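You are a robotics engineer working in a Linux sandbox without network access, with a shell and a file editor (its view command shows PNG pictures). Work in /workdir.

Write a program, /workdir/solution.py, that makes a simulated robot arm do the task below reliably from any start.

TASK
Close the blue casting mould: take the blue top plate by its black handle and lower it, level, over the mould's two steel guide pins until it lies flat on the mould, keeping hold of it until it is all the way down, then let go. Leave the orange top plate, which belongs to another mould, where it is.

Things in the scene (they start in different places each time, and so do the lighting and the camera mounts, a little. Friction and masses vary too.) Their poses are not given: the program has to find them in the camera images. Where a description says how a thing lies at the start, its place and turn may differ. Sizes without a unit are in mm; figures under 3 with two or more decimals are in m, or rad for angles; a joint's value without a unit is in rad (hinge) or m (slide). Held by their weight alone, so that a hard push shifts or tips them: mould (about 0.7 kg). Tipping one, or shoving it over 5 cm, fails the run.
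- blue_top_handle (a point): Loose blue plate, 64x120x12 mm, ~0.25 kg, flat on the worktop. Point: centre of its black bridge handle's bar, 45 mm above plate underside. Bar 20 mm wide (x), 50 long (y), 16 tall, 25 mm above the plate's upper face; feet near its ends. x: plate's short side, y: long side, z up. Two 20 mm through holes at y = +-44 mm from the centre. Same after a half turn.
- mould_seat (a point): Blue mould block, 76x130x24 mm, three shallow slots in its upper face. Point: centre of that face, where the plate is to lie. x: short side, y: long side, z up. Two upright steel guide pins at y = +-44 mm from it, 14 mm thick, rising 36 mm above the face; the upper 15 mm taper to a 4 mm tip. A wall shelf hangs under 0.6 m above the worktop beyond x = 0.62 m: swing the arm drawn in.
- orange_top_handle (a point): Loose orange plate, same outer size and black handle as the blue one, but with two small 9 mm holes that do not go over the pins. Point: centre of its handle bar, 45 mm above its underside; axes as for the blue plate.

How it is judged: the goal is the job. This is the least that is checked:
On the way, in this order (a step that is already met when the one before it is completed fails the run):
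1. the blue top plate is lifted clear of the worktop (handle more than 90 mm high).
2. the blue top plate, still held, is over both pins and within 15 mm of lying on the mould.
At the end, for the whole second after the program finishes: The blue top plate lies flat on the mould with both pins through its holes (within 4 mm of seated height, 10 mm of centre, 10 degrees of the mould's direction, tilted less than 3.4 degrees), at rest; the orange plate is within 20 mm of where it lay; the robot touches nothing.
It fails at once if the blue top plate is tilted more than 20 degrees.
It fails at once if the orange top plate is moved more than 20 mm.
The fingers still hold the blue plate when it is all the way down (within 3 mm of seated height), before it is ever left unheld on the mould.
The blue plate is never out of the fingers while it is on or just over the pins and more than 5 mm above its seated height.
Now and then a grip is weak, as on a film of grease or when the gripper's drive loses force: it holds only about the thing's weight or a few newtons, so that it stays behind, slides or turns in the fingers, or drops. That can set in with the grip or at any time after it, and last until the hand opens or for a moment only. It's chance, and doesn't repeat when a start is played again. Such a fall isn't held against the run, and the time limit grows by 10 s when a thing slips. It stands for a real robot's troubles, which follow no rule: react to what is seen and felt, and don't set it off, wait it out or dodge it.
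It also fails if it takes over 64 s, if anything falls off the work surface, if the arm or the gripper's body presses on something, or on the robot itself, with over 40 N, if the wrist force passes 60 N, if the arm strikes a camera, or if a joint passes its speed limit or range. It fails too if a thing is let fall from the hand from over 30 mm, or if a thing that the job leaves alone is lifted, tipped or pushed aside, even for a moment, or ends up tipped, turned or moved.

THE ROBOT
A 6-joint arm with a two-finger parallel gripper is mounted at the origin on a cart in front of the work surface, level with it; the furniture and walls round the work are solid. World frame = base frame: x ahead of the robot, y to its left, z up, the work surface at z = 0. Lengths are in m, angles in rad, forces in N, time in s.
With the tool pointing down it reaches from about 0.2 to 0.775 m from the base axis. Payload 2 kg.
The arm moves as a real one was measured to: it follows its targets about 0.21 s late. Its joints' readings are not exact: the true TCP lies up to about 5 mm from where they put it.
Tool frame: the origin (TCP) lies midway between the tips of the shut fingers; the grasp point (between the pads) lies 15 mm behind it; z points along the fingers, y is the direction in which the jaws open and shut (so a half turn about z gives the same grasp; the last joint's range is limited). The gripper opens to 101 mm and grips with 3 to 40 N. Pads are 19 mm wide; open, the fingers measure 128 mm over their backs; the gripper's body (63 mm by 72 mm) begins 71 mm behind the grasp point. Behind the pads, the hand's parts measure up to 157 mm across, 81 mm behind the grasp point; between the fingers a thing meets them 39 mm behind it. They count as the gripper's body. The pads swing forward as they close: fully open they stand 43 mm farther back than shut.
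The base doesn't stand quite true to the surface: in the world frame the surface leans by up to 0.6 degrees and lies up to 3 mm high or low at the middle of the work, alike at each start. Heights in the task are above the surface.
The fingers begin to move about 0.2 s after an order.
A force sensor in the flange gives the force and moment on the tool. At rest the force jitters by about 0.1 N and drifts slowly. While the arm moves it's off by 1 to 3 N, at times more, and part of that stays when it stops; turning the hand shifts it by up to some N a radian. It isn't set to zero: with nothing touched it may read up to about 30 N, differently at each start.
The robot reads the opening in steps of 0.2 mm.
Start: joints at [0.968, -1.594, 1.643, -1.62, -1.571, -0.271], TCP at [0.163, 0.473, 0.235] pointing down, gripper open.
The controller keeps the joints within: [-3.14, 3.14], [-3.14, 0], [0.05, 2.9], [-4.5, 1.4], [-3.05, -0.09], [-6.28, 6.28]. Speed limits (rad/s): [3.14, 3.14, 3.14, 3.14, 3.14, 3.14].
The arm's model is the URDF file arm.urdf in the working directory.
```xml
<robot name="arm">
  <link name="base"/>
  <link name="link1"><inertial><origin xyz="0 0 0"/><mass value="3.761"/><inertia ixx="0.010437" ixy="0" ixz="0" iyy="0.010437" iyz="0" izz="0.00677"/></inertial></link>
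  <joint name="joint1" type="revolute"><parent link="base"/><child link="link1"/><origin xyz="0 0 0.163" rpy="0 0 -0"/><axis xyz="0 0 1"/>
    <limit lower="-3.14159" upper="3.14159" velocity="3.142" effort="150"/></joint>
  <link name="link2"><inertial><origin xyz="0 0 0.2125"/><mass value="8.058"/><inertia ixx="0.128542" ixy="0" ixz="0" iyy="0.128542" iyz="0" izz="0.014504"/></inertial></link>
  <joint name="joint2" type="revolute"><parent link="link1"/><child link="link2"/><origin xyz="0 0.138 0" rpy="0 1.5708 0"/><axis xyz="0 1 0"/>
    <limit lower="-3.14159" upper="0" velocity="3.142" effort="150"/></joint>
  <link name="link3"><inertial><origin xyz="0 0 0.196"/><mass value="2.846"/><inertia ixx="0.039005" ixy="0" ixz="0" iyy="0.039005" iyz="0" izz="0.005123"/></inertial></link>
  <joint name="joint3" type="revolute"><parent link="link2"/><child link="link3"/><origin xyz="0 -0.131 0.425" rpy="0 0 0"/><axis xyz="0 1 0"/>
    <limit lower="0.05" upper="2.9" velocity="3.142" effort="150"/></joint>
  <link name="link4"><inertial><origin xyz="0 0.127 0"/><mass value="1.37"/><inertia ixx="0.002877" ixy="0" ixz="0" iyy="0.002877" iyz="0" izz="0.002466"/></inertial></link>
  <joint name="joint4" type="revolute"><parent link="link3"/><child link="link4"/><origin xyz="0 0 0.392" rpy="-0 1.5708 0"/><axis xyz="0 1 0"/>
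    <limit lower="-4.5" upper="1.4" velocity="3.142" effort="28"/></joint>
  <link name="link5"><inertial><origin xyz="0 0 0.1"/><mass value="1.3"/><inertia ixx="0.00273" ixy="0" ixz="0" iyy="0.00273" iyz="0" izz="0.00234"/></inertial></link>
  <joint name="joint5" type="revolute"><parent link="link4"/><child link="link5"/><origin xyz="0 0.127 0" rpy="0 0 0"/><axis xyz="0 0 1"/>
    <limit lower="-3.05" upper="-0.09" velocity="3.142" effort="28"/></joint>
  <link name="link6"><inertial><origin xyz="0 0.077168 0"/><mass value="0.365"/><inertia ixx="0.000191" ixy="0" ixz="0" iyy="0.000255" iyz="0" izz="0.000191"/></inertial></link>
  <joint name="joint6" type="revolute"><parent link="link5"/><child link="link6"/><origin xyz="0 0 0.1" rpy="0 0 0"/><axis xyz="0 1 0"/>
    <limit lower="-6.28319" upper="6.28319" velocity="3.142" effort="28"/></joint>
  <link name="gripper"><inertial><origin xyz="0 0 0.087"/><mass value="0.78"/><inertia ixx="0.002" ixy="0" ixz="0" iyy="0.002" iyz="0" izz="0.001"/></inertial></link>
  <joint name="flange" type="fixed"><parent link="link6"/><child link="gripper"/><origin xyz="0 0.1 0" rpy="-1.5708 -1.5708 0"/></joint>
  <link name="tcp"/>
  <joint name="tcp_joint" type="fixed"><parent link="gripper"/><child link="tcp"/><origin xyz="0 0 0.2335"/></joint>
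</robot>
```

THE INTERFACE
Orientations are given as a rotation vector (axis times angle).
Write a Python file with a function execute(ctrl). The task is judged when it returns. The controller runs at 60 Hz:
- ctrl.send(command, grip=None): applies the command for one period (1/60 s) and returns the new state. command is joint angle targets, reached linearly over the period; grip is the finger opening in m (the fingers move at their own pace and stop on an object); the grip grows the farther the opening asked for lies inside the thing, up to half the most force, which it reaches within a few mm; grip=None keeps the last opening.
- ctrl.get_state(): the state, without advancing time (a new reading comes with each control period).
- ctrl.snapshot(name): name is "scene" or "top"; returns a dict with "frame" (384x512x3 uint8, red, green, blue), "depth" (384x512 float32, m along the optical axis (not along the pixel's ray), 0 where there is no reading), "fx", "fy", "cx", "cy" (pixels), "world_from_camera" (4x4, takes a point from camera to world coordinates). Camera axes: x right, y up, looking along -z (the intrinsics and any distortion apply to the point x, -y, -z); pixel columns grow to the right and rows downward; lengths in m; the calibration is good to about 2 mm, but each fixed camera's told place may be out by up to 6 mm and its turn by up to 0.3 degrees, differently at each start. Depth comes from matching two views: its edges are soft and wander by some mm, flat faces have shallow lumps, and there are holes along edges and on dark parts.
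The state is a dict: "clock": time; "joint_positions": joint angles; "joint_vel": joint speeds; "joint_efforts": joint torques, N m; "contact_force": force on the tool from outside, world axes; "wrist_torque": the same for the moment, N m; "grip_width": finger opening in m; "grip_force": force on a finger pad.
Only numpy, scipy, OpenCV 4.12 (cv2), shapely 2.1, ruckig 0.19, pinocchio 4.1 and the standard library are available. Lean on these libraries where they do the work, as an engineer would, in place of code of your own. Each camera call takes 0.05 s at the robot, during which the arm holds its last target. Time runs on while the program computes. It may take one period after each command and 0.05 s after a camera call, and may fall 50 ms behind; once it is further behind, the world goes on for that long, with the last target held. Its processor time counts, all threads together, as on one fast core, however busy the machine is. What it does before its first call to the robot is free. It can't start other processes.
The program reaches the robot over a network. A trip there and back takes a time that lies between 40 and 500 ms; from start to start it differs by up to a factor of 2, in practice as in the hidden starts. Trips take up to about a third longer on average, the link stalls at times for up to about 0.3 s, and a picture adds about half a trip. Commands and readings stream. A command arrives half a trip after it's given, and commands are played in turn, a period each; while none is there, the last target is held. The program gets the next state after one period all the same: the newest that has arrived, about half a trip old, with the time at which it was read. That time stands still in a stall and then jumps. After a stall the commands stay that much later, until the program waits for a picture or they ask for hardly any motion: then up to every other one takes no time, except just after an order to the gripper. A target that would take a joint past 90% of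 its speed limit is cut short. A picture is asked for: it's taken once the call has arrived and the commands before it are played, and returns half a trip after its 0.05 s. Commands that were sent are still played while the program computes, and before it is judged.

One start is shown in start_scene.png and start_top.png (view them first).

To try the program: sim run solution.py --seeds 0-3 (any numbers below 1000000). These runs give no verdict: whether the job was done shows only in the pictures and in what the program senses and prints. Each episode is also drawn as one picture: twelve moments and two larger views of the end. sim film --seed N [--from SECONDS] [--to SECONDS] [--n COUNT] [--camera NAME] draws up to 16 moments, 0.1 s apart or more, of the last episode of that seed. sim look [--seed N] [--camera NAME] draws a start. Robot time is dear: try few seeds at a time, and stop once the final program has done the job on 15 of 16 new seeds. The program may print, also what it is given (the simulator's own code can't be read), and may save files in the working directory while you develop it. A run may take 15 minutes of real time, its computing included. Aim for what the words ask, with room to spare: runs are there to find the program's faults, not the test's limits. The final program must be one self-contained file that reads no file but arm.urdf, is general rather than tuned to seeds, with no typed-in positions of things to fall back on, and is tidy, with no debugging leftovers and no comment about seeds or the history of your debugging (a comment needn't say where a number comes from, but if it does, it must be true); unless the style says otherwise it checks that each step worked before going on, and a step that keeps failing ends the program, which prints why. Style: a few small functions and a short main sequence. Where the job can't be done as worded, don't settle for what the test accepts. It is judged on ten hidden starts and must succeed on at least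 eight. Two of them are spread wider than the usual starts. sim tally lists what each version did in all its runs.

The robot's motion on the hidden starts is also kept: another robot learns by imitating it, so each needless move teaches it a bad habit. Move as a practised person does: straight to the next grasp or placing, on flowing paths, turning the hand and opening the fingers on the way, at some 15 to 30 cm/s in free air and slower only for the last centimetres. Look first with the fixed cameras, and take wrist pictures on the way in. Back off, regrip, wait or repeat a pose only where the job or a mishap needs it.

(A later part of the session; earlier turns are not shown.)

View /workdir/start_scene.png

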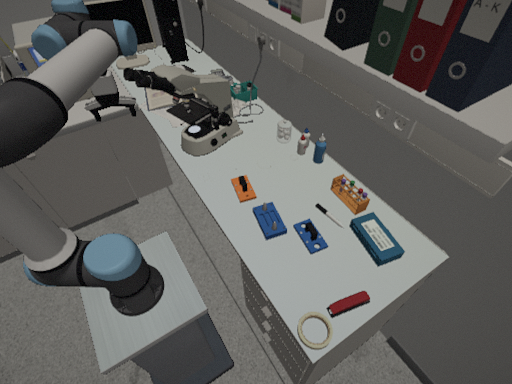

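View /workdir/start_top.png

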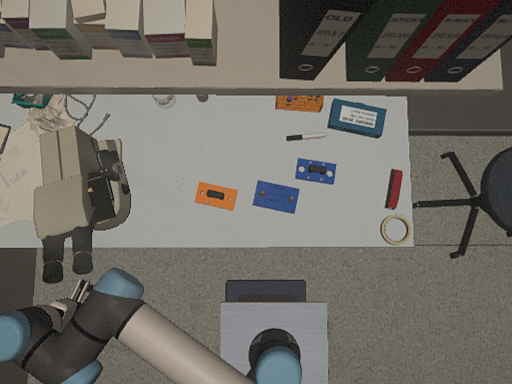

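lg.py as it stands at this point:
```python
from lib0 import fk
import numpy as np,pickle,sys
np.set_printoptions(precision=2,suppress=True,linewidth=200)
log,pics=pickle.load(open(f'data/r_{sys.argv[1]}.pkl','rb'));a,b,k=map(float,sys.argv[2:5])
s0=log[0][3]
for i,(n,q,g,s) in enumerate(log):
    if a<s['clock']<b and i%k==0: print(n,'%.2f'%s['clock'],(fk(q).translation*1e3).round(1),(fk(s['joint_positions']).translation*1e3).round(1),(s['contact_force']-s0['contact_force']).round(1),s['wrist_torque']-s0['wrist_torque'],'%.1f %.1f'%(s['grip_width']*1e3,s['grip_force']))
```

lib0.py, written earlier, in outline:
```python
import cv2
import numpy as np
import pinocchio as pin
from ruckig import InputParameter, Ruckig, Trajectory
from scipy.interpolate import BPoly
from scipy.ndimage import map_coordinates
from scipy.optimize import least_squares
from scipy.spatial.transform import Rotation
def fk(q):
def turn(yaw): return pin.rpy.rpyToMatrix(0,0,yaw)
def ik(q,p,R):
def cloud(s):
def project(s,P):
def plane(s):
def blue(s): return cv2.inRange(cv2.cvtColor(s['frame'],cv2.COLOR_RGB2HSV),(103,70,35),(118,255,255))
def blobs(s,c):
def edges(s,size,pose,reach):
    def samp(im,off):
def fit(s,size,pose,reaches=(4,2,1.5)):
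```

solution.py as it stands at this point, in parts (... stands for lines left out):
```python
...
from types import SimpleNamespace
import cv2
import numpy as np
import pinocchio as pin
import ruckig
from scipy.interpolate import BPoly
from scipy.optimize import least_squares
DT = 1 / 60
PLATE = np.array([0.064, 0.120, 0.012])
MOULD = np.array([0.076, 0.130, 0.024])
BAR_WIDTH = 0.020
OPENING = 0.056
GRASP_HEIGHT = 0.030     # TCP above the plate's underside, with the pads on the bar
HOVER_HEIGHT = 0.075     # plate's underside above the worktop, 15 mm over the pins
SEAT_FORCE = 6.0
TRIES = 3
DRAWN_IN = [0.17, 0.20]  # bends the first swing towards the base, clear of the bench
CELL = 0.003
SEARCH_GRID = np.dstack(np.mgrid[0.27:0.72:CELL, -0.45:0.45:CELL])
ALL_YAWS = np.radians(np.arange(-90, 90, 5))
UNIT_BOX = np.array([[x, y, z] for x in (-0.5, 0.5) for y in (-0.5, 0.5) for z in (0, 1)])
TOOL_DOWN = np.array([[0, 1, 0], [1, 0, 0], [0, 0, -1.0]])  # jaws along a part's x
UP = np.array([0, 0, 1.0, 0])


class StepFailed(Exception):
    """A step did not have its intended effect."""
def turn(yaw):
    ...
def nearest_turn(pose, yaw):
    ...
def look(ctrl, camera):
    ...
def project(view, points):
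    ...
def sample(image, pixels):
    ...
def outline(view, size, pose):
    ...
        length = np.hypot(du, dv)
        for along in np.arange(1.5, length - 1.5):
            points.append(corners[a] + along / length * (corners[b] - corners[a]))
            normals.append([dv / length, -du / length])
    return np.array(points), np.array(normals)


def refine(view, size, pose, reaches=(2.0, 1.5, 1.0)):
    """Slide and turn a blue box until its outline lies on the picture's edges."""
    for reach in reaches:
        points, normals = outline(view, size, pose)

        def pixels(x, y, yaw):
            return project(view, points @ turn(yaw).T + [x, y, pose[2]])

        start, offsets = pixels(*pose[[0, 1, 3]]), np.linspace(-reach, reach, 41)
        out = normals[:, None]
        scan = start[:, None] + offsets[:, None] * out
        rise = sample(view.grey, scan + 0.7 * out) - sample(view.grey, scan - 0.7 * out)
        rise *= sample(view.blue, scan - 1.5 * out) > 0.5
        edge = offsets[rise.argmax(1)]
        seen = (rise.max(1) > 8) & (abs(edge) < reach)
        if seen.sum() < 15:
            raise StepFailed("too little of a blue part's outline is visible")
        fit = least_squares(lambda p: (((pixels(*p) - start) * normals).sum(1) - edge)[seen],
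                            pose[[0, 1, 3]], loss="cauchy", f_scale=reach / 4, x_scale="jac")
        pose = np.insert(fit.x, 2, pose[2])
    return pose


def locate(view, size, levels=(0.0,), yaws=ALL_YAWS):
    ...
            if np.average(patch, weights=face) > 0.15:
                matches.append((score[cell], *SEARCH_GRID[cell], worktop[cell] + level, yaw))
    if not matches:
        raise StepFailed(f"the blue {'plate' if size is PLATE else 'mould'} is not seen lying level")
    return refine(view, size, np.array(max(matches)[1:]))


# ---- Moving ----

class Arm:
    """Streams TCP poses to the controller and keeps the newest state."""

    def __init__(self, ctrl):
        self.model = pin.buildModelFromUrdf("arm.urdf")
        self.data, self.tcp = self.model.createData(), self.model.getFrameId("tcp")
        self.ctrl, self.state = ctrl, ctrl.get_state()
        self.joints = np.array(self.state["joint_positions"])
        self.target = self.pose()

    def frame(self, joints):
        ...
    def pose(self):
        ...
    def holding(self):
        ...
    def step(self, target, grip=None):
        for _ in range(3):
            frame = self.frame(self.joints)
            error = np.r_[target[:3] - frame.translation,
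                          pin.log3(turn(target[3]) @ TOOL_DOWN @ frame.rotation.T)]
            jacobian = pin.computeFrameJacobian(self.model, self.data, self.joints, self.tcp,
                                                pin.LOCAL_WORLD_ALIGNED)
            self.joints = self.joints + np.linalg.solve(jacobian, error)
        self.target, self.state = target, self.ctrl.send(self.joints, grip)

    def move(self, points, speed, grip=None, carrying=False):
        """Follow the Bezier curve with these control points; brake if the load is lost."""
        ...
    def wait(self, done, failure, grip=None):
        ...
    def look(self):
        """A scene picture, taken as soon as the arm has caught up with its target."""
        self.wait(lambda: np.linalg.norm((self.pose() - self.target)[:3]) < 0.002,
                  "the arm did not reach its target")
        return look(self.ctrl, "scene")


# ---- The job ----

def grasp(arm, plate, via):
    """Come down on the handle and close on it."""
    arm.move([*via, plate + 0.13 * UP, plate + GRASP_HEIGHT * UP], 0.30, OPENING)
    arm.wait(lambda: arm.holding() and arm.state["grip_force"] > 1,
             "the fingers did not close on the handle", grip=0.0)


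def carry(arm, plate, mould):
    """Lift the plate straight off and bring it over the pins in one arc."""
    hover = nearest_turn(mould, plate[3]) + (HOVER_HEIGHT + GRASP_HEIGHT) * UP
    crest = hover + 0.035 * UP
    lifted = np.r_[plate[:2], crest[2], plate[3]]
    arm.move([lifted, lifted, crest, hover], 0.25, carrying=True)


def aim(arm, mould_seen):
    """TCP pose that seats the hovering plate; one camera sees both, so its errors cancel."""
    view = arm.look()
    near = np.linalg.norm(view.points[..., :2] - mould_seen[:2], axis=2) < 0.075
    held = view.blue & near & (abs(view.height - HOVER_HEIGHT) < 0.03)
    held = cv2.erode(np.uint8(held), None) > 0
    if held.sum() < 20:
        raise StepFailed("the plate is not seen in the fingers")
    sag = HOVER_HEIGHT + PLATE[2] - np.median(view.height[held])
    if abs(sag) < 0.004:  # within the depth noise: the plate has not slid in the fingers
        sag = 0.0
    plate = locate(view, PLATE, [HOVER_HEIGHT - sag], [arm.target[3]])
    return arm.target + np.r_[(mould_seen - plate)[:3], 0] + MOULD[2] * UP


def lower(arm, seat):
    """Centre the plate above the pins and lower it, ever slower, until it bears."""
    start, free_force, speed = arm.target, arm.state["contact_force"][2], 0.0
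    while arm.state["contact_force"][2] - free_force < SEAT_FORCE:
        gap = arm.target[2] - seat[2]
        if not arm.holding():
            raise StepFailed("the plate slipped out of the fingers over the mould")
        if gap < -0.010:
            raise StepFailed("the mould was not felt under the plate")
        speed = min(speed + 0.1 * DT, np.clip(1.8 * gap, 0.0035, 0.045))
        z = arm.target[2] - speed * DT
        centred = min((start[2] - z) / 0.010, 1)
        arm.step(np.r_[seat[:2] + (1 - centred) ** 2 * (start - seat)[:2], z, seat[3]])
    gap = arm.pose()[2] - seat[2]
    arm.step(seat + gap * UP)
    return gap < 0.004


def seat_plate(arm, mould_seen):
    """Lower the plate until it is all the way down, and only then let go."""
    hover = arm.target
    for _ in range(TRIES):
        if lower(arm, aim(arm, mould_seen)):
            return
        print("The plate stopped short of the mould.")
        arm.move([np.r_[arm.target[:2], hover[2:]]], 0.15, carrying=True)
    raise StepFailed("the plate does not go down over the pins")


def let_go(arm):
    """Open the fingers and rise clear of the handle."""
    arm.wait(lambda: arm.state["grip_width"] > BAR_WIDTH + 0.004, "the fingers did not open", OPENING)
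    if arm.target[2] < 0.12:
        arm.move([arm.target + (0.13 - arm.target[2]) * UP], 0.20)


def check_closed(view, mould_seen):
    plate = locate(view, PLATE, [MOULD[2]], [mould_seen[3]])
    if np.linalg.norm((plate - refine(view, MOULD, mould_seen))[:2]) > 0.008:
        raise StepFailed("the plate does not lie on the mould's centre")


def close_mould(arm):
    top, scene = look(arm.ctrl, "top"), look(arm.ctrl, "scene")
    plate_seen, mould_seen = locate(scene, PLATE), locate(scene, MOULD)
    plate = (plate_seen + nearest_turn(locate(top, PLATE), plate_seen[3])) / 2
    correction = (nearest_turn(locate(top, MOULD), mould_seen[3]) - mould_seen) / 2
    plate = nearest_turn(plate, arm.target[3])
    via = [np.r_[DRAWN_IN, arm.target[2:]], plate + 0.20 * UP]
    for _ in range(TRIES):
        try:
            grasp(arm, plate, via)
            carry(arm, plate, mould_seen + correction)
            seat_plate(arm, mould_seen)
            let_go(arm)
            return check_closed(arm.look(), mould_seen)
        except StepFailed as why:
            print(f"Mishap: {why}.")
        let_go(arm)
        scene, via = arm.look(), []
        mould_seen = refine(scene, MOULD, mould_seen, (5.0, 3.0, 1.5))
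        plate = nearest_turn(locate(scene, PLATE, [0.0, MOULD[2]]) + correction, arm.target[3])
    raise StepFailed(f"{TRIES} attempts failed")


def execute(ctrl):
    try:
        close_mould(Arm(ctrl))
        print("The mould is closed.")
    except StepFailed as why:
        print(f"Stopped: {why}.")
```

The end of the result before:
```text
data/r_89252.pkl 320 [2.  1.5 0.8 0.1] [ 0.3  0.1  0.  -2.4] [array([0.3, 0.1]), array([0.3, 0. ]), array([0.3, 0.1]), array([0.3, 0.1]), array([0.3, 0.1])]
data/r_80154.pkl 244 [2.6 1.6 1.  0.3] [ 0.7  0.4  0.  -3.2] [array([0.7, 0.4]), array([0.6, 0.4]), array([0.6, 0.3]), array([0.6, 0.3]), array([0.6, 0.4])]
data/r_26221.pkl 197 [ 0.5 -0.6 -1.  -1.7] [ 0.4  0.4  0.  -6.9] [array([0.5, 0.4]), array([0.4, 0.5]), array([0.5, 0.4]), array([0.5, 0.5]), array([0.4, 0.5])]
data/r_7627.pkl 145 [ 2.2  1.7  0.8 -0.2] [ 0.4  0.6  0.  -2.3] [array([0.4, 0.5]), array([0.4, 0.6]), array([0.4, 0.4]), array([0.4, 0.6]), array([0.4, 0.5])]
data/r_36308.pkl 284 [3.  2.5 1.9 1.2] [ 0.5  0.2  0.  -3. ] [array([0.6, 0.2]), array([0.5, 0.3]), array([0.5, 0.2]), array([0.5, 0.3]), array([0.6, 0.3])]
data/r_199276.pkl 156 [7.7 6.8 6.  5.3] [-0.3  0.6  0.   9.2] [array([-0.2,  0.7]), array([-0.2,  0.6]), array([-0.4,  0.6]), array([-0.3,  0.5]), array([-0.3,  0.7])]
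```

```bash
cd /workdir; python3 - <<'E'
s=open('solution.py').read()
def rep(a,b):
    global s
    assert s.count(a)==1,a
    s=s.replace(a,b)
rep("    sag = HOVER_HEIGHT + PLATE[2] - np.median(view.height[held])\n","    sag = HOVER_HEIGHT + PLATE[2] - np.percentile(view.height[held], 70)  # soft edges read low\n")
rep("    return arm.target + np.r_[(mould_seen - plate)[:3], 0] + MOULD[2] * UP","    mould = refine(view, MOULD, mould_seen, reaches=(4, 2, 1))\n    return arm.target + np.r_[(mould - plate)[:3], 0] + MOULD[2] * UP")
a=s.index("def lower(");b=s.index("def seat_plate")
s=s[:a]+'''def lower(arm, seat):
    """Centre the plate and lower it, ever slower, until it bears. True if it is all the way down."""
    start, hanging, speed = arm.target, arm.state, 0.0
    while True:
        gap = arm.target[2] - seat[2]
        bearing = arm.state["contact_force"][2] - hanging["contact_force"][2]
        if not arm.holding():
            raise StepFailed("the plate slipped out of the fingers over the mould")
        # A weak grip cannot press, so past the seat it is enough that the weight is off.
        if bearing > (SEAT_FORCE if gap > -0.004 else 1.5):
            break
        if gap < -0.010:
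            raise StepFailed("the mould was not felt under the plate")
        slid = abs(arm.state["grip_force"] - hanging["grip_force"]) > 2  # it will land early
        speed = min(speed + 0.1 * DT, np.clip(1.7 * gap, 0.0035, 0.008 if slid else 0.045))
        z = arm.target[2] - speed * DT
        centred = min((start[2] - z) / 0.008, 1)
        arm.step(np.r_[seat[:2] + (1 - centred) ** 2 * (start - seat)[:2], z, seat[3]])
    gap = arm.pose()[2] - seat[2]
    arm.step(np.r_[arm.target[:2], seat[2] + gap, seat[3]])  # ease off the pressure
    return gap < 0.004


'''+s[b:]
rep('''"""Lower the plate until it is all the way down, and only then let go."""''','''"""Bring the plate all the way down; if it stops short, raise it and aim again."""''')
rep("refine(scene, MOULD, mould_seen, (5.0, 3.0, 1.5))","refine(scene, MOULD, mould_seen, reaches=(4, 2, 1))")
rep('''    if np.linalg.norm((plate - refine(view, MOULD, mould_seen))[:2]) > 0.008:''','''    mould = refine(view, MOULD, mould_seen, reaches=(4, 2, 1))
    if np.linalg.norm((plate - mould)[:2]) > 0.010:''')
rep("reaches=(2.0, 1.5, 1.0)","reaches=(2, 1.5, 1)")
open('solution.py','w').write(s)
E
cat > inj.sh <<'E'
# phase start_tick n_ticks seeds
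cat solution.py wrap.txt | sed "s/#INJECT/s.inject+=(ph=='$1' or s.inject>0); grip=(0.025 if $2<s.inject<=$2+$3 else 0.0 if s.inject==$2+$3+1 else grip)/" > dev_inject.py; sim run dev_inject.py --seeds $4
E
sh inj.sh carry 1 40 6; sh inj.sh carry 55 12 7-8; sh inj.sh lower 30 12 9
```

```text
seed 6: ran (19.22 s, 0.44 s of it while the program computed)
  peaks (forces smoothed over 0.04 s; joint_speed as a share of its limit): {'wrist_N': 22.99, 'joint_speed': 0.33}
  printed:
    Mishap: the plate slipped out of the fingers.
    aim [  3.2  -0.3 -51. ] at [ 0.486 -0.177  0.104 -0.12 ]
    contact gap 1.2 True side N 0.2
    The mould is closed.
    grasp@0.9 carry@4.1 let_go@5.5 close_mould@6.1 grasp@6.6 carry@8.6 aim@11.4 lower@12.2 let_go@15.3 close_mould@17.0
    min grip 0.0 log 89167
seed 6 drawn, picture: /workdir/pics/film_15_6.png
1 run
seed 7: ran (19.96 s, 0.72 s of it while the program computed)
  peaks (forces smoothed over 0.04 s; joint_speed as a share of its limit): {'wrist_N': 12.09, 'joint_speed': 0.32}
  printed:
    Mishap: the plate slipped out of the fingers.
    Mishap: the plate slipped out of the fingers.
    Mishap: the fingers did not close on the handle.
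    Stopped: 3 attempts failed.
    grasp@0.9 carry@5.2 let_go@6.7 close_mould@7.4 grasp@7.9 carry@9.9 let_go@10.0 close_mould@11.7 grasp@12.8 let_go@15.9 close_mould@17.7
    min grip 0.0 log 45728
seed 8: ran (19.61 s, 0.45 s of it while the program computed)
  peaks (forces smoothed over 0.04 s; joint_speed as a share of its limit): {'wrist_N': 16.0, 'joint_speed': 0.37}
  printed:
    Mishap: the plate slipped out of the fingers.
    aim [  1.9   1.9 -51. ] at [0.495 0.341 0.102 0.29 ]
    contact gap 2.2 True side N 0.2
    The mould is closed.
    grasp@0.8 carry@5.0 let_go@7.1 close_mould@7.7 grasp@8.1 carry@10.2 aim@12.9 lower@13.6 let_go@16.2 close_mould@17.6
    min grip 0.0 log 2715
seed 7 drawn, picture: /workdir/pics/film_17_7.png
seed 8 drawn, picture: /workdir/pics/film_17_8.png
2 run
seed 9: ran (27.98 s, 0.59 s of it while the program computed)
  peaks (forces smoothed over 0.04 s; joint_speed as a share of its limit): {'wrist_N': 12.95, 'joint_speed': 0.39}
  printed:
    aim [  2.2  -0.3 -50.9] at [ 0.463 -0.148  0.107  0.278]
    Mishap: the plate slipped out of the fingers over the mould.
    aim [  1.1   0.1 -51. ] at [ 0.464 -0.147  0.107  0.278]
    contact gap 0.5 True side N 0.1
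    Mishap: the plate does not lie on the mould's centre.
    aim [  1.    0.7 -51. ] at [ 0.464 -0.147  0.107  0.28 ]
    contact gap 0.4 True side N 0.1
    The mould is closed.
    grasp@0.8 carry@4.3 aim@6.2 lower@6.8 let_go@7.8 close_mould@8.6 grasp@9.4 carry@11.0 aim@12.1 lower@12.7 let_go@15.8 close_mould@17.1 let_go@17.8 close_mould@17.8 grasp@18.2 carry@19.8 aim@20.9 lower@21.5 let_go@24.6 close_mould@26.0
    min grip 0.0 log 91230
seed 9 drawn, picture: /workdir/pics/film_18_9.png
1 run
```

View /workdir/pics/film_17_7.png

```bash
cd /workdir; cat > t6.py <<'E'
from solution import *
import pickle,sys
np.set_printoptions(precision=1,suppress=True,linewidth=200)
V=lambda s:look(SimpleNamespace(snapshot=lambda n:s),'')
T=[]
for f in sys.argv[1:]:
    log,pics=pickle.load(open(f'data/r_{f}.pkl','rb'));m=locate(V(pics[1][2]),MOULD)
    for ph,n,s in pics[2:]:
        if ph=='aim':continue
        v=V(s)
        try:p=locate(v,PLATE,[0,.024])
        except StepFailed as e:print(e);p=m
        print(f,(p-m)*1e3,(refine(v,MOULD,m,(4,2,1))-m)*1e3)
        u=project(v,p[:3]).round();im=cv2.resize(cv2.getRectSubPix(v.frame,(81,81),tuple(u)),None,fx=5,fy=5,interpolation=0)
        for q in project(v,outline(v,PLATE,p)[0]@turn(p[3]).T+p[:3]):cv2.circle(im,tuple(((q-u+40.5)*5).astype(int)),1,(255,0,0),-1)
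        T.append(im)
while len(T)%4:T.append(T[0]*0)
cv2.imwrite('z.png',np.vstack([np.hstack(T[i:i+4]) for i in range(0,len(T),4)])[...,::-1])
E
python3 t6.py 45728 91230 2715; python3 lg.py 89167 14.6 16 4
```

View /workdir/z.png

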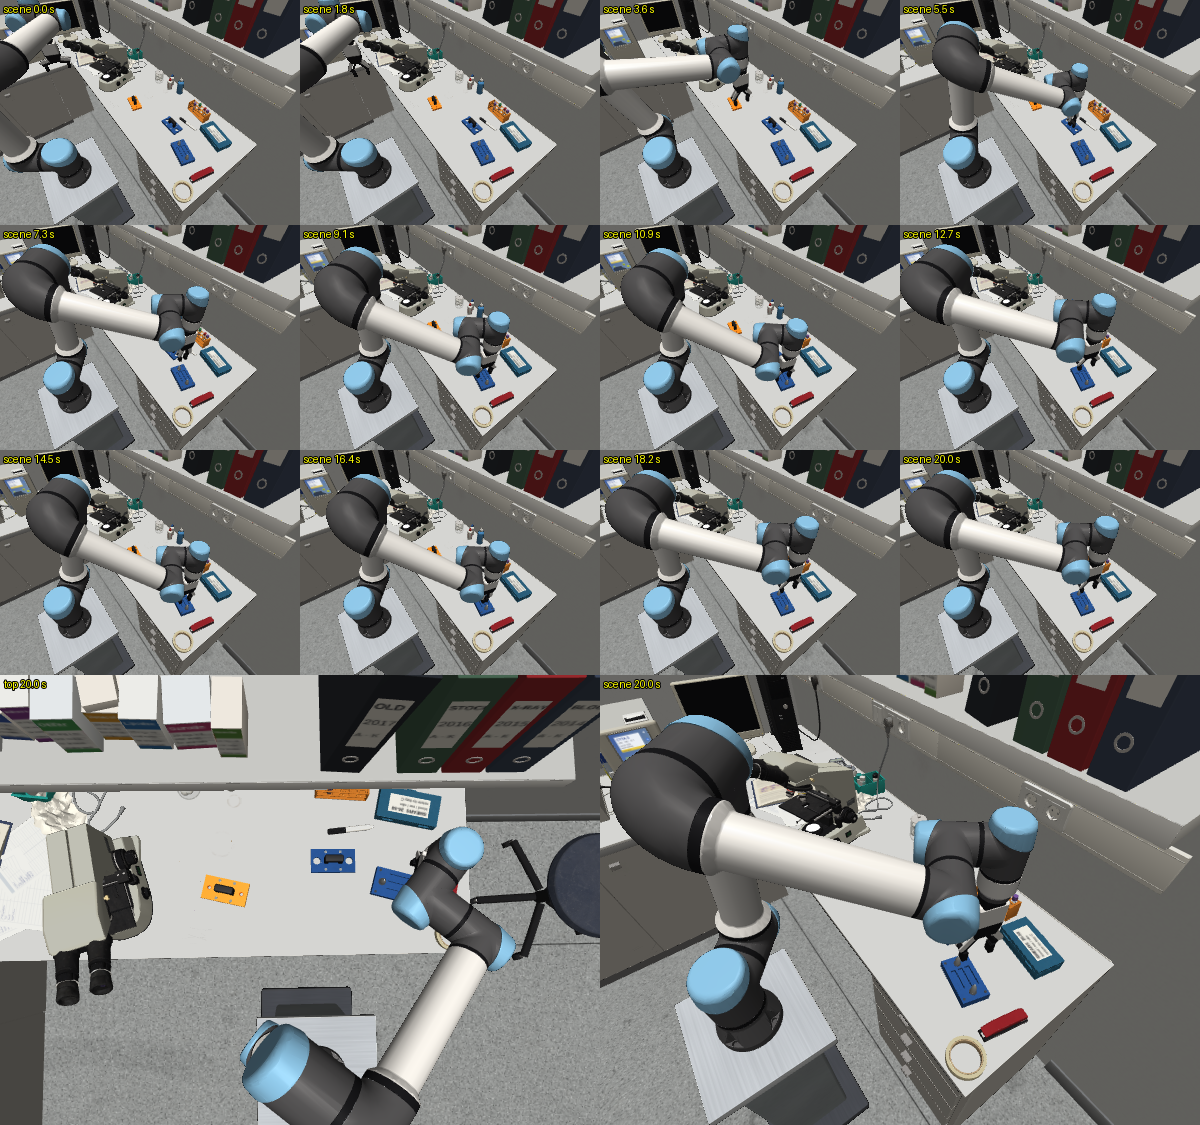

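```text
45728 [ -9.1 -11.8  -0.   -3.3] [ 0.1 -0.   0.   0.1]
45728 [ 7.7 -7.1  0.1  5.9] [-1.3  0.3  0.   9.2]
45728 [-8.3 -2.8 -0.   6.3] [-1.6  0.2  0.   6.1]
91230 [ 1.9  1.3 24.1 -1.8] [1.  0.6 0.  0.3]
91230 [ -6.9  -3.5  24.  195.8] [1.  0.5 0.  1.2]
91230 [ 0.9  0.5 24.1  3.7] [0.9 0.5 0.  2.3]
91230 [ -6.4  -4.4  23.9 201.6] [1.  0.5 0.  1.3]
2715 [-106.7 -402.     2.3 -482.8] [0.8 1.9 0.  2.4]
2715 [ 1.8  2.6 24.3  3.4] [ 0.9  2.4  0.  19. ]
lower 14.88 [ 488.9 -177.1   53.8] [ 488.7 -177.    55.2] [-1.2  0.4 -2.1] [-0.   -0.01  0.16] 19.4 17.8
lower 14.95 [ 488.9 -177.1   53.6] [ 488.7 -177.    55. ] [-1.4  0.2 -2.4] [-0.   -0.01  0.16] 19.4 17.8
lower 14.99 [ 488.9 -177.1   53.4] [ 488.7 -177.    55. ] [-1.4  0.6 -2.3] [-0.01 -0.01  0.16] 19.4 17.8
lower 15.08 [ 488.9 -177.1   53.1] [ 488.7 -177.    54.8] [-1.3  0.4 -1.8] [ 0.   -0.02  0.17] 19.4 17.9
lower 15.13 [ 488.9 -177.1   52.9] [ 488.8 -177.    54.8] [-0.9  0.9 -1.6] [ 0.   -0.01  0.16] 19.4 17.9
lower 15.22 [ 488.9 -177.1   52.7] [ 488.8 -177.    54.6] [-1.2  0.7 -0.4] [0.01 0.03 0.17] 19.4 18.1
lower 15.28 [ 488.9 -177.1   52.4] [ 488.9 -177.1   54.5] [-2.2  1.   1.7] [0.05 0.14 0.16] 19.4 18.4
let_go 15.34 [ 488.9 -177.1   54.5] [ 489.  -177.1   54.4] [-2.4  1.   4.2] [0.11 0.26 0.16] 19.4 18.8
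let_go 15.41 [ 488.9 -177.1   54.5] [ 489.  -177.2   54.4] [-2.7  1.7  7.2] [0.24 0.42 0.17] 19.4 19.1
let_go 15.46 [ 488.9 -177.1   54.5] [ 489.1 -177.3   54.3] [-3.6  1.8  9.3] [0.33 0.57 0.18] 19.4 19.4
let_go 15.55 [ 488.9 -177.1   54.5] [ 489.3 -177.3   54.3] [-4.1  2.2 12.9] [0.51 0.84 0.16] 19.4 20.0
let_go 15.59 [ 488.9 -177.1   54.5] [ 489.4 -177.4   54.3] [-4.7  2.5 15.2] [0.59 0.97 0.16] 19.4 20.2
let_go 15.68 [ 488.9 -177.1   54.5] [ 489.5 -177.5   54.2] [-4.9  2.9 19.1] [0.75 1.2  0.16] 19.4 20.7
let_go 15.75 [ 488.9 -177.1   54.5] [ 489.6 -177.5   54.2] [-6.6  4.  23.1] [1.04 1.66 0.17] 19.4 21.2
let_go 15.82 [ 488.9 -177.1   54.5] [ 489.6 -177.5   54.2] [-4.3  2.8 15.6] [0.52 0.87 0.16] 19.4 20.3
let_go 15.85 [ 488.9 -177.1   54.5] [ 489.5 -177.5   54.3] [-1.7  1.1 10. ] [0.08 0.13 0.17] 19.4 19.6
let_go 15.94 [ 488.9 -177.1   54.5] [ 489.4 -177.4   54.4] [-0.5  0.1  3. ] [-0.24 -0.4   0.17] 19.4 18.6
```

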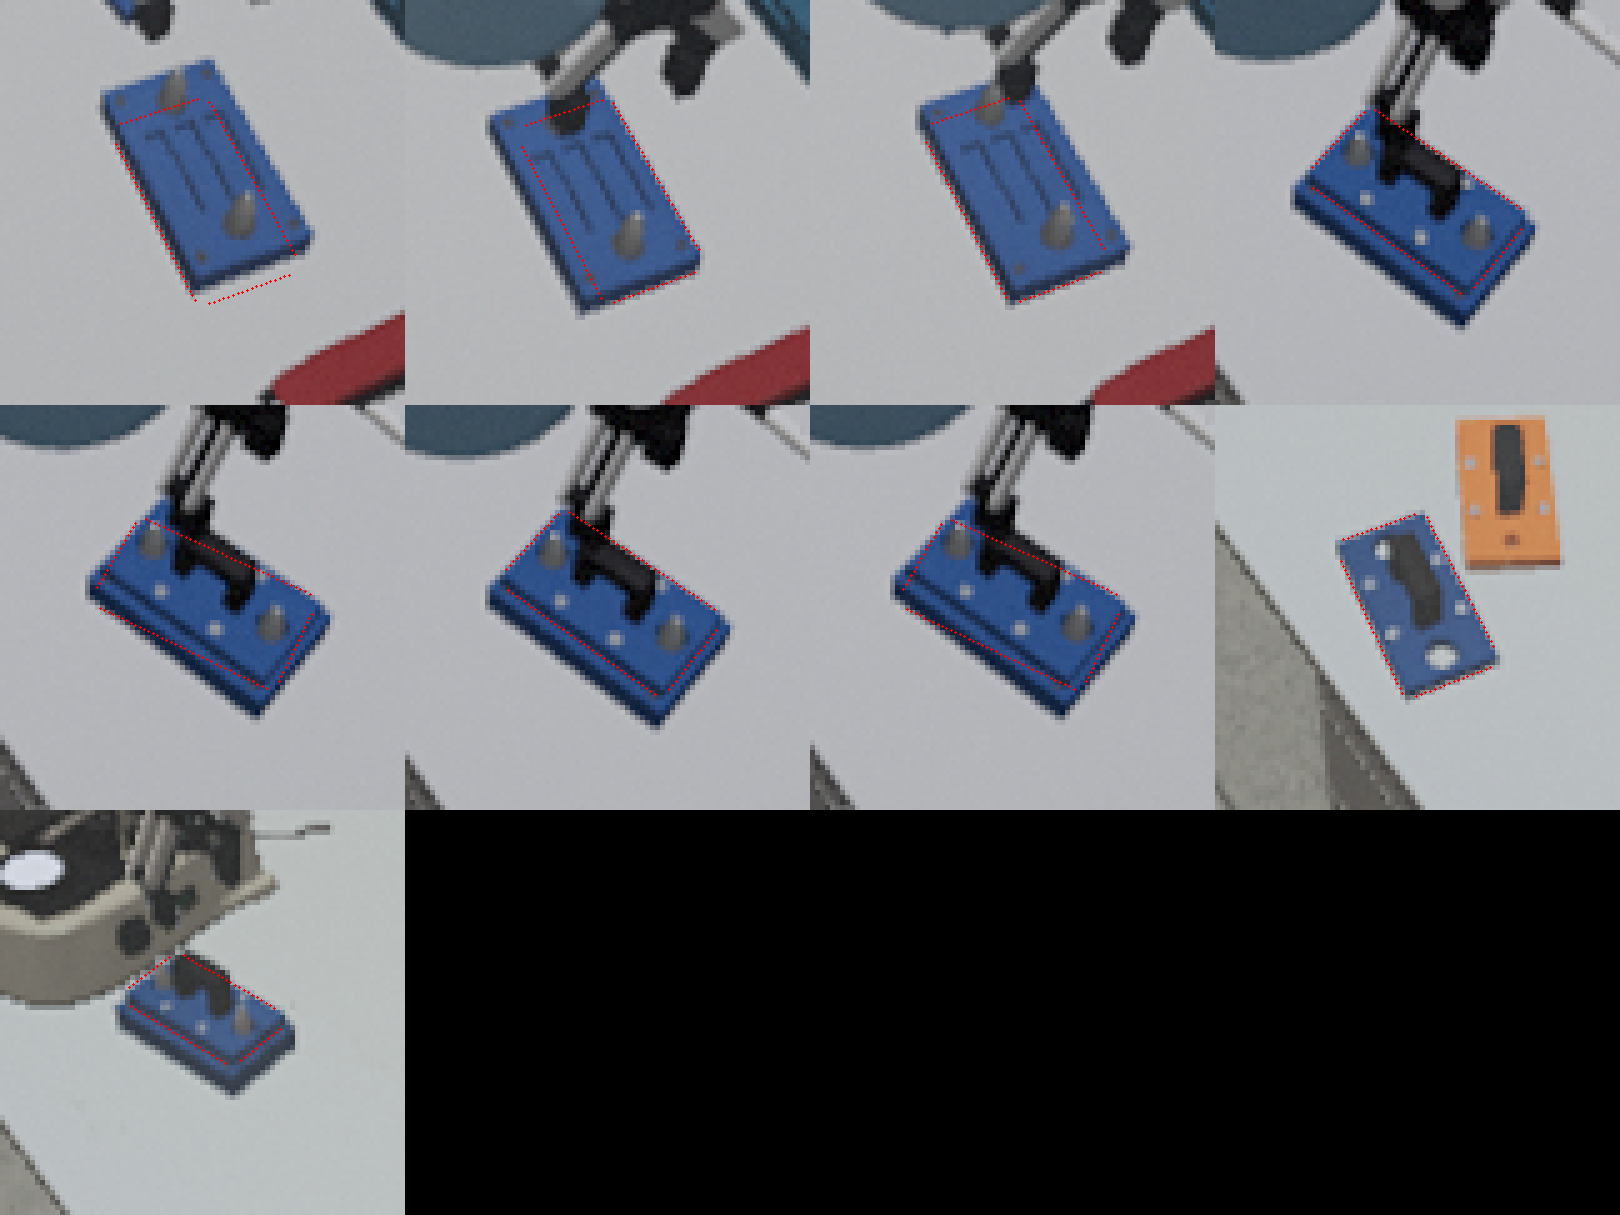

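```bash
cd /workdir; python3 - <<'E'
s=open('solution.py').read()
def rep(a,b):
    global s
    assert s.count(a)==1,a
    s=s.replace(a,b)
rep("TRIES = 3\n","TRIES = 4\n")
rep("SEAT_FORCE = 6.0\n","CLEAR_HEIGHT = 0.130     # TCP height at which the empty hand clears all the parts\nSEAT_FORCE = 6.0\n")
rep('''# ---- Moving ----''','''def over_mould(view, mould, margin):
    """The pixels that lie within the mould's footprint, widened by margin."""
    local = (view.points - mould[:3]) @ turn(mould[3])
    return (abs(local[..., :2]) < MOULD[:2] / 2 + margin).all(2)


def face_height(view, region):
    """Height of the blue face in this region of the picture, whose soft edges read low."""
    face = cv2.erode(np.uint8(view.blue & region), None) > 0
    if face.sum() < 20:
        raise StepFailed("no blue face is seen where the plate should be")
    return np.percentile(view.height[face], 70)


def is_closed(view, mould):
    return abs(face_height(view, over_mould(view, mould, -0.008)) - MOULD[2] - PLATE[2]) < 0.006


def find_plate(view, mould):
    """The loose plate: seated, on the worktop, or propped slightly on a neighbour."""
    if is_closed(view, mould):
        return mould + MOULD[2] * UP
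    view.blue &= ~over_mould(view, mould, 0.005)
    return locate(view, PLATE, levels=(0.0, 0.010))


# ---- Moving ----''')
rep("        self.target = self.pose()\n","        self.target = self.last_held = self.pose()\n")
rep("self.ctrl.send(self.joints, grip)\n","self.ctrl.send(self.joints, grip)\n        if self.holding():\n            self.last_held = self.pose()\n")
s=s[:s.index("# ---- The job ----")]+'''# ---- The job ----

def survey(ctrl):
    """Plate and mould as the mean of both cameras, and the mould as the scene camera sees it."""
    top, scene = look(ctrl, "top"), look(ctrl, "scene")
    moulds = locate(top, MOULD), locate(scene, MOULD)
    plates = find_plate(top, moulds[0]), find_plate(scene, moulds[1])
    if any(np.linalg.norm((a - b)[:2]) > 0.04 for a, b in (plates, moulds)):
        raise StepFailed("the cameras disagree on where the blue parts are")
    plate, mould = ((nearest_turn(a, b[3]) + b) / 2 for a, b in (plates, moulds))
    return plate, mould, moulds[1]


def grasp(arm, plate, via):
    """Come down on the handle and close on it."""
    plate = nearest_turn(plate, arm.target[3])
    points = [nearest_turn(point, arm.target[3]) for point in via]
    arm.move([*points, plate + CLEAR_HEIGHT * UP, plate + GRASP_HEIGHT * UP], 0.30, OPENING)
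    arm.wait(lambda: arm.holding() and arm.state["grip_force"] > 8,
             "the fingers got no firm grip on the handle", grip=0.0)


def carry(arm, mould):
    """Lift the plate straight off and bring it over the pins in one arc."""
    start = arm.target
    hover = nearest_turn(mould, start[3]) + (HOVER_HEIGHT + GRASP_HEIGHT) * UP
    crest = hover + min(0.035, 0.3 * np.linalg.norm((hover - start)[:2])) * UP
    lifted = np.r_[start[:2], crest[2], start[3]]
    arm.move([lifted, lifted, crest, hover], 0.25, carrying=True)


def aim(arm, mould_seen):
    """TCP pose that seats the hovering plate; one camera sees both, so its errors cancel."""
    view = arm.look()
    mould = refine(view, MOULD, mould_seen, WIDE_REACHES)
    hovering = over_mould(view, mould, 0.015) & (abs(view.height - HOVER_HEIGHT) < 0.03)
    sag = HOVER_HEIGHT + PLATE[2] - face_height(view, hovering)
    if sag < 0.0035:  # within the depth noise: the plate has not slid down in the fingers
        sag = 0.0
    plate = locate(view, PLATE, [HOVER_HEIGHT - sag], [arm.target[3]])
    return arm.target + np.r_[(mould - plate)[:3], 0] + MOULD[2] * UP


def lower(arm, seat):
    """Centre the plate above the pins and lower it, ever slower, until the mould bears it."""
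    start, hanging, speed = arm.target, arm.state, 0.0
    while True:
        gap = arm.target[2] - seat[2]
        bearing = arm.state["contact_force"][2] - hanging["contact_force"][2]
        if not arm.holding():
            raise StepFailed("the plate slipped out of the fingers over the mould")
        # A weak grip cannot press, so past the seat it is enough that the weight is off.
        if bearing > (SEAT_FORCE if gap > -0.004 else 1.5):
            break
        if gap < -0.010:
            raise StepFailed("the mould was not felt under the plate")
        slid = abs(arm.state["grip_force"] - hanging["grip_force"]) > 2  # it will land early
        speed = min(speed + 0.1 * DT, np.clip(1.7 * gap, 0.0035, 0.008 if slid else 0.045))
        z = arm.target[2] - speed * DT
        centred = min((start[2] - z) / 0.008, 1)
        arm.step(np.r_[seat[:2] + (1 - centred) ** 2 * (start - seat)[:2], z, seat[3]])
    gap = arm.pose()[2] - seat[2]
    arm.step(np.r_[arm.target[:2], seat[2] + gap, seat[3]])  # ease off the pressure
    if gap > 0.005:
        raise StepFailed(f"the plate stopped {gap * 1000:.0f} mm short of the seat")


def let_go(arm):
    """Open the fingers and rise to above the place where the plate left them."""
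    clear = np.r_[arm.last_held[:2], CLEAR_HEIGHT, arm.target[3]]
    arm.wait(lambda: arm.state["grip_width"] > BAR_WIDTH + 0.004 and arm.state["grip_force"] < 1,
             "the fingers did not open", OPENING)
    arm.move([np.r_[arm.target[:2], clear[2:]], clear], 0.25)


def close_mould(arm):
    plate, mould, mould_seen = survey(arm.ctrl)
    correction = mould - mould_seen
    via, held = [np.r_[DRAWN_IN, arm.target[2:]], plate + 0.20 * UP], False
    for _ in range(TRIES):
        try:
            if not held:
                grasp(arm, plate, via)
                held = True
            carry(arm, mould_seen + correction)
            lower(arm, aim(arm, mould_seen))
            let_go(arm)
            if not is_closed(arm.look(), mould_seen):
                raise StepFailed("the plate is not seen lying on the mould")
            return
        except StepFailed as why:
            print(f"Mishap: {why}.")
        held = held and arm.holding()
        if not held:
            let_go(arm)
            view, via = arm.look(), []
            mould_seen = refine(view, MOULD, mould_seen, WIDE_REACHES)
            plate = find_plate(view, mould_seen) + correction
    raise StepFailed(f"{TRIES} attempts failed")


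def execute(ctrl):
    try:
        close_mould(Arm(ctrl))
        print("The mould is closed.")
    except StepFailed as why:
        print(f"Stopped: {why}.")
'''
rep("UNIT_BOX =","WIDE_REACHES = (4, 2, 1)  # edge search in pixels for a part that may have been nudged\nUNIT_BOX =")
open('solution.py','w').write(s)
E
cat > t7.py <<'E'
from solution import *
import pickle,glob,os,lib0
np.set_printoptions(precision=1,suppress=True,linewidth=200)
V=lambda s:look(SimpleNamespace(snapshot=lambda n:s),'')
for f in sorted(glob.glob('data/r_*'),key=os.path.getmtime):
    log,pics=pickle.load(open(f,'rb'));o=[]
    for ph,n,s in pics[:2]:
        v=V(s);m=locate(v,MOULD);h=face_height(v,over_mould(v,m,-.008));p=find_plate(v,m);o.append('%.1f lvl %.0f |'%(h*1e3,1e3*(p[2]-v.plane@[*p[:2],1])))
    for ph,n,s in pics[2:]:
        v=V(s)
        try:o.append('sag %.1f'%(87-1e3*face_height(v,over_mould(v,m,.015)&(abs(v.height-.075)<.03))) if ph=='aim' else 'end %.1f'%(1e3*face_height(v,over_mould(v,m,-.008))))
        except StepFailed:o.append('none')
    print(f,*o)
E
python3 t7.py
cat > occ.py <<'E'
from lib0 import *
cam=np.array([.115,-.487,.835])
g=np.array([[x,y,.087] for x in np.linspace(-.03,.03,5) for y in np.linspace(-.06,.06,9)])
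for x in(.36,.42,.48,.54,.58):
  r=[]
  for y in np.arange(-.32,.2,.05):
    q=np.array([np.arctan2(y,x)-.28,-1.5,1.8,-1.85,-1.571,-1.5])
    for _ in range(4):q=ik(q,np.array([x,y,.105]),DOWN)
    fk(q);o=DATA.oMi;caps=[(o[4].act(np.array([0,-.03,0])),o[4].act(np.array([0,.127,0])),.045),(o[3].translation,o[4].translation,.042),(o[5].act(np.array([0,0,-.04])),o[5].act(np.array([0,0,.1])),.045)]
    P=g+[x,y,0];R=P[:,None]+np.linspace(0,1,150)[:,None]*(cam-P)[:,None];hid=np.zeros(len(P),bool)
    for a,b,rr in caps:
        t=np.clip((R-a)@(b-a)/((b-a)@(b-a)),0,1);hid|=np.linalg.norm(R-a-t[...,None]*(b-a),axis=2).min(1)<rr
    r.append('%3d'%(100*hid.mean()))
  print(x,*r)
E
python3 occ.py
```

```text
data/r_89252.pkl 22.3 lvl 0 | 22.1 lvl 0 | sag 0.8 end 36.5
data/r_80154.pkl 23.1 lvl 0 | 22.9 lvl -0 | sag 1.0 end 37.5
data/r_26221.pkl 22.6 lvl 0 | 22.6 lvl -0 | sag -1.0 end 37.5
data/r_7627.pkl 22.0 lvl -0 | 22.2 lvl -0 | sag 0.8 end 37.9
data/r_36308.pkl 19.2 lvl -0 | 21.2 lvl 0 | sag 1.9 end 35.4
data/r_199276.pkl 20.8 lvl -0 | 22.8 lvl 0 | sag 6.0 end 38.6
data/r_89167.pkl 22.3 lvl 0 | 22.6 lvl -0 | end 22.0 sag 2.0 end 36.3
data/r_2715.pkl 21.5 lvl 0 | 21.6 lvl -0 | none sag 1.6 end 37.7
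data/r_45728.pkl 22.3 lvl -0 | 24.1 lvl 0 | end 23.1 end 22.9 end 22.9
data/r_91230.pkl 20.4 lvl -0 | 22.7 lvl -0 | sag -0.1 end 37.8 sag -0.3 end 37.5 end 38.2 sag 0.1 end 37.6
0.36   0   0   0   0   0   0   0   0   0   0   0
0.42   4   0   0   0   0   0   0   0   0   0   0
0.48  46  31  20   8   0   0   0   0   0   0   0
0.54  64  48  33  15   4   0   0   0   0   0   0
0.58  51  35  20   6   0   0   0   0   0   0   0
```

```bash
cd /workdir; python3 - <<'E'
s=open('solution.py').read()
def rep(a,b):
    global s
    assert s.count(a)==1,a
    s=s.replace(a,b)
rep('''    """Height of the blue face in this region of the picture, whose soft edges read low."""
    face = cv2.erode(np.uint8(view.blue & region), None) > 0
    if face.sum() < 20:
        raise StepFailed("no blue face is seen where the plate should be")
    return np.percentile(view.height[face], 70)
''','''    """Height of the blue face in this region (its soft edges read low), or NaN if none."""
    face = cv2.erode(np.uint8(view.blue & region), None) > 0
    return np.percentile(view.height[face], 70) if face.sum() >= 20 else np.nan
''')
rep('''    if sag < 0.0035:''','''    if np.isnan(sag):
        raise StepFailed("the plate is not seen above the pins")
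    if sag < 0.0035:''')
rep('''            view, via = arm.look(), []
            mould_seen = refine(view, MOULD, mould_seen, WIDE_REACHES)
            plate = find_plate(view, mould_seen) + correction
''','''            plate, via = find_plate(arm.look(), mould_seen) + (mould - mould_seen), []
''')
rep("    correction = mould - mould_seen\n","")
rep("carry(arm, mould_seen + correction)","carry(arm, mould)")
rep("WIDE_REACHES = (4, 2, 1)  # edge search in pixels for a part that may have been nudged\n","")
rep("mould_seen, WIDE_REACHES)","mould_seen, reaches=(4, 2, 1))")
rep("until its outline lies on the picture's edges.","onto the picture's edges, sought within reach pixels.")
open('solution.py','w').write(s)
E
time (for i in $(seq 10 39); do sim look --seed $i --camera top; done | tail -2); ls pics | tail -3
```

```text
picture: /workdir/pics/look_29.png
picture: /workdir/pics/look_30.png
look_7.png
look_8.png
look_9.png

real	0m35.015s
user	0m0.528s
sys	0m0.166s
```

```bash
cd /workdir; grep -n "WIDE\|correction\|isnan" solution.py; python3 - <<'E'
import cv2,numpy as np
T=[]
for i in range(1,31):
    im=cv2.resize(cv2.imread(f'pics/look_{i}.png'),(512,384))[100:250,120:430].copy();cv2.putText(im,str(i+9),(40,25),0,.7,(0,0,255),2);T.append(im)
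cv2.imwrite('z.png',np.vstack([np.hstack(T[i:i+5]) for i in range(0,30,5)]))
E
```

View /workdir/z.png

```text
269:    if np.isnan(sag):
```

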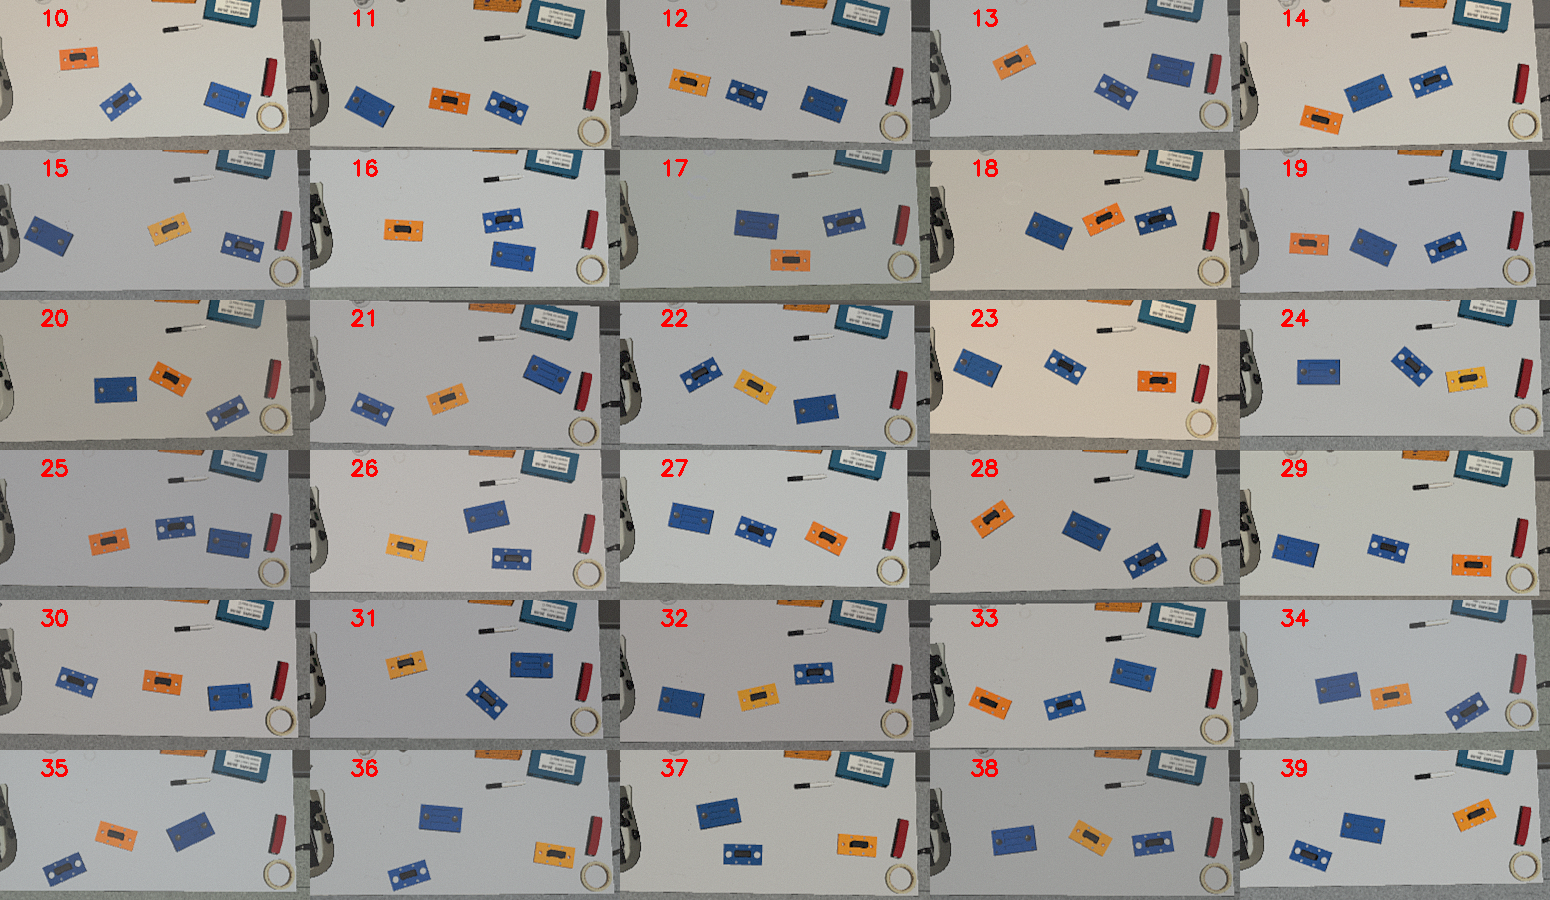

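```bash
cd /workdir; cat solution.py wrap.txt > dev.py; for s in 13 31 16; do sim run dev.py --seeds $s; done | grep -v "drawn\|1 run"; (sh inj.sh carry 55 12 7; sh inj.sh lower 30 12 9; sh inj.sh carry 80 12 29) | grep -v "1 run"
```

```text
seed 13: ran (14.67 s, 0.53 s of it while the program computed)
  peaks (forces smoothed over 0.04 s; joint_speed as a share of its limit): {'wrist_N': 13.18, 'joint_speed': 0.31}
  printed:
    aim [  0.9   0.6 -43.9] at [ 0.507 -0.24   0.103 -0.238]
    contact gap -0.7 None side N 0.2
    The mould is closed.
    grasp@1.2 carry@5.1 aim@6.8 lower@7.6 let_go@11.0 close_mould@12.5
    min grip 17.6 log 42173
seed 31: ran (14.14 s, 0.49 s of it while the program computed)
  peaks (forces smoothed over 0.04 s; joint_speed as a share of its limit): {'wrist_N': 20.43, 'joint_speed': 0.33}
  printed:
    aim [  5.3  -0.6 -51.3] at [ 0.543 -0.203  0.105 -0.025]
    contact gap 1.0 None side N 2.6
    The mould is closed.
    grasp@1.0 carry@4.8 aim@6.6 lower@7.2 let_go@10.4 close_mould@12.0
    min grip 17.7 log 184674
seed 16: ran (14.16 s, 0.51 s of it while the program computed)
  peaks (forces smoothed over 0.04 s; joint_speed as a share of its limit): {'wrist_N': 25.09, 'joint_speed': 0.36}
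  printed:
    aim [  7.2   1.1 -51. ] at [ 0.403 -0.129  0.104 -0.154]
    contact gap 0.3 None side N 0.2
    The mould is closed.
    grasp@1.0 carry@5.1 aim@6.6 lower@7.2 let_go@10.5 close_mould@12.0
    min grip 17.8 log 99040
seed 7: ran (20.97 s, 0.61 s of it while the program computed)
  peaks (forces smoothed over 0.04 s; joint_speed as a share of its limit): {'wrist_N': 16.92, 'joint_speed': 0.32}
  printed:
    Mishap: the plate slipped out of the fingers.
    aim [  3.6  -1.9 -50.9] at [ 0.497 -0.225  0.1   -0.275]
    contact gap 0.3 None side N 0.1
    The mould is closed.
    grasp@1.1 carry@5.3 let_go@7.1 close_mould@8.7 grasp@9.6 carry@11.6 aim@13.2 lower@14.0 let_go@17.2 close_mould@18.8
    min grip 0.0 log 46499
seed 7 drawn, picture: /workdir/pics/film_22_7.png
seed 9: ran (19.0 s, 0.51 s of it while the program computed)
  peaks (forces smoothed over 0.04 s; joint_speed as a share of its limit): {'wrist_N': 12.67, 'joint_speed': 0.39}
  printed:
    aim [  2.2  -0.5 -50.9] at [ 0.463 -0.148  0.107  0.278]
    Mishap: the plate slipped out of the fingers over the mould.
    aim [  2.3   0.5 -51. ] at [ 0.463 -0.148  0.107  0.278]
    contact gap 0.3 None side N 0.1
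    The mould is closed.
    grasp@1.0 carry@4.5 aim@6.5 lower@7.1 let_go@8.0 close_mould@8.8 grasp@9.4 carry@11.1 aim@11.9 lower@12.6 let_go@15.7 close_mould@17.1
    min grip 0.0 log 89165
seed 9 drawn, picture: /workdir/pics/film_23_9.png
seed 29: ran (20.6 s, 0.65 s of it while the program computed)
  peaks (forces smoothed over 0.04 s; joint_speed as a share of its limit): {'wrist_N': 16.72, 'joint_speed': 0.3}
  printed:
    Mishap: the plate slipped out of the fingers.
    aim [  0.    3.4 -51. ] at [ 0.45   0.322  0.098 -0.231]
    contact gap 0.7 None side N 0.2
    The mould is closed.
    grasp@1.2 carry@4.9 let_go@7.0 close_mould@8.6 grasp@9.7 carry@11.7 aim@13.1 lower@13.9 let_go@17.0 close_mould@18.5
    min grip 0.0 log 128957
seed 29 drawn, picture: /workdir/pics/film_24_29.png
```

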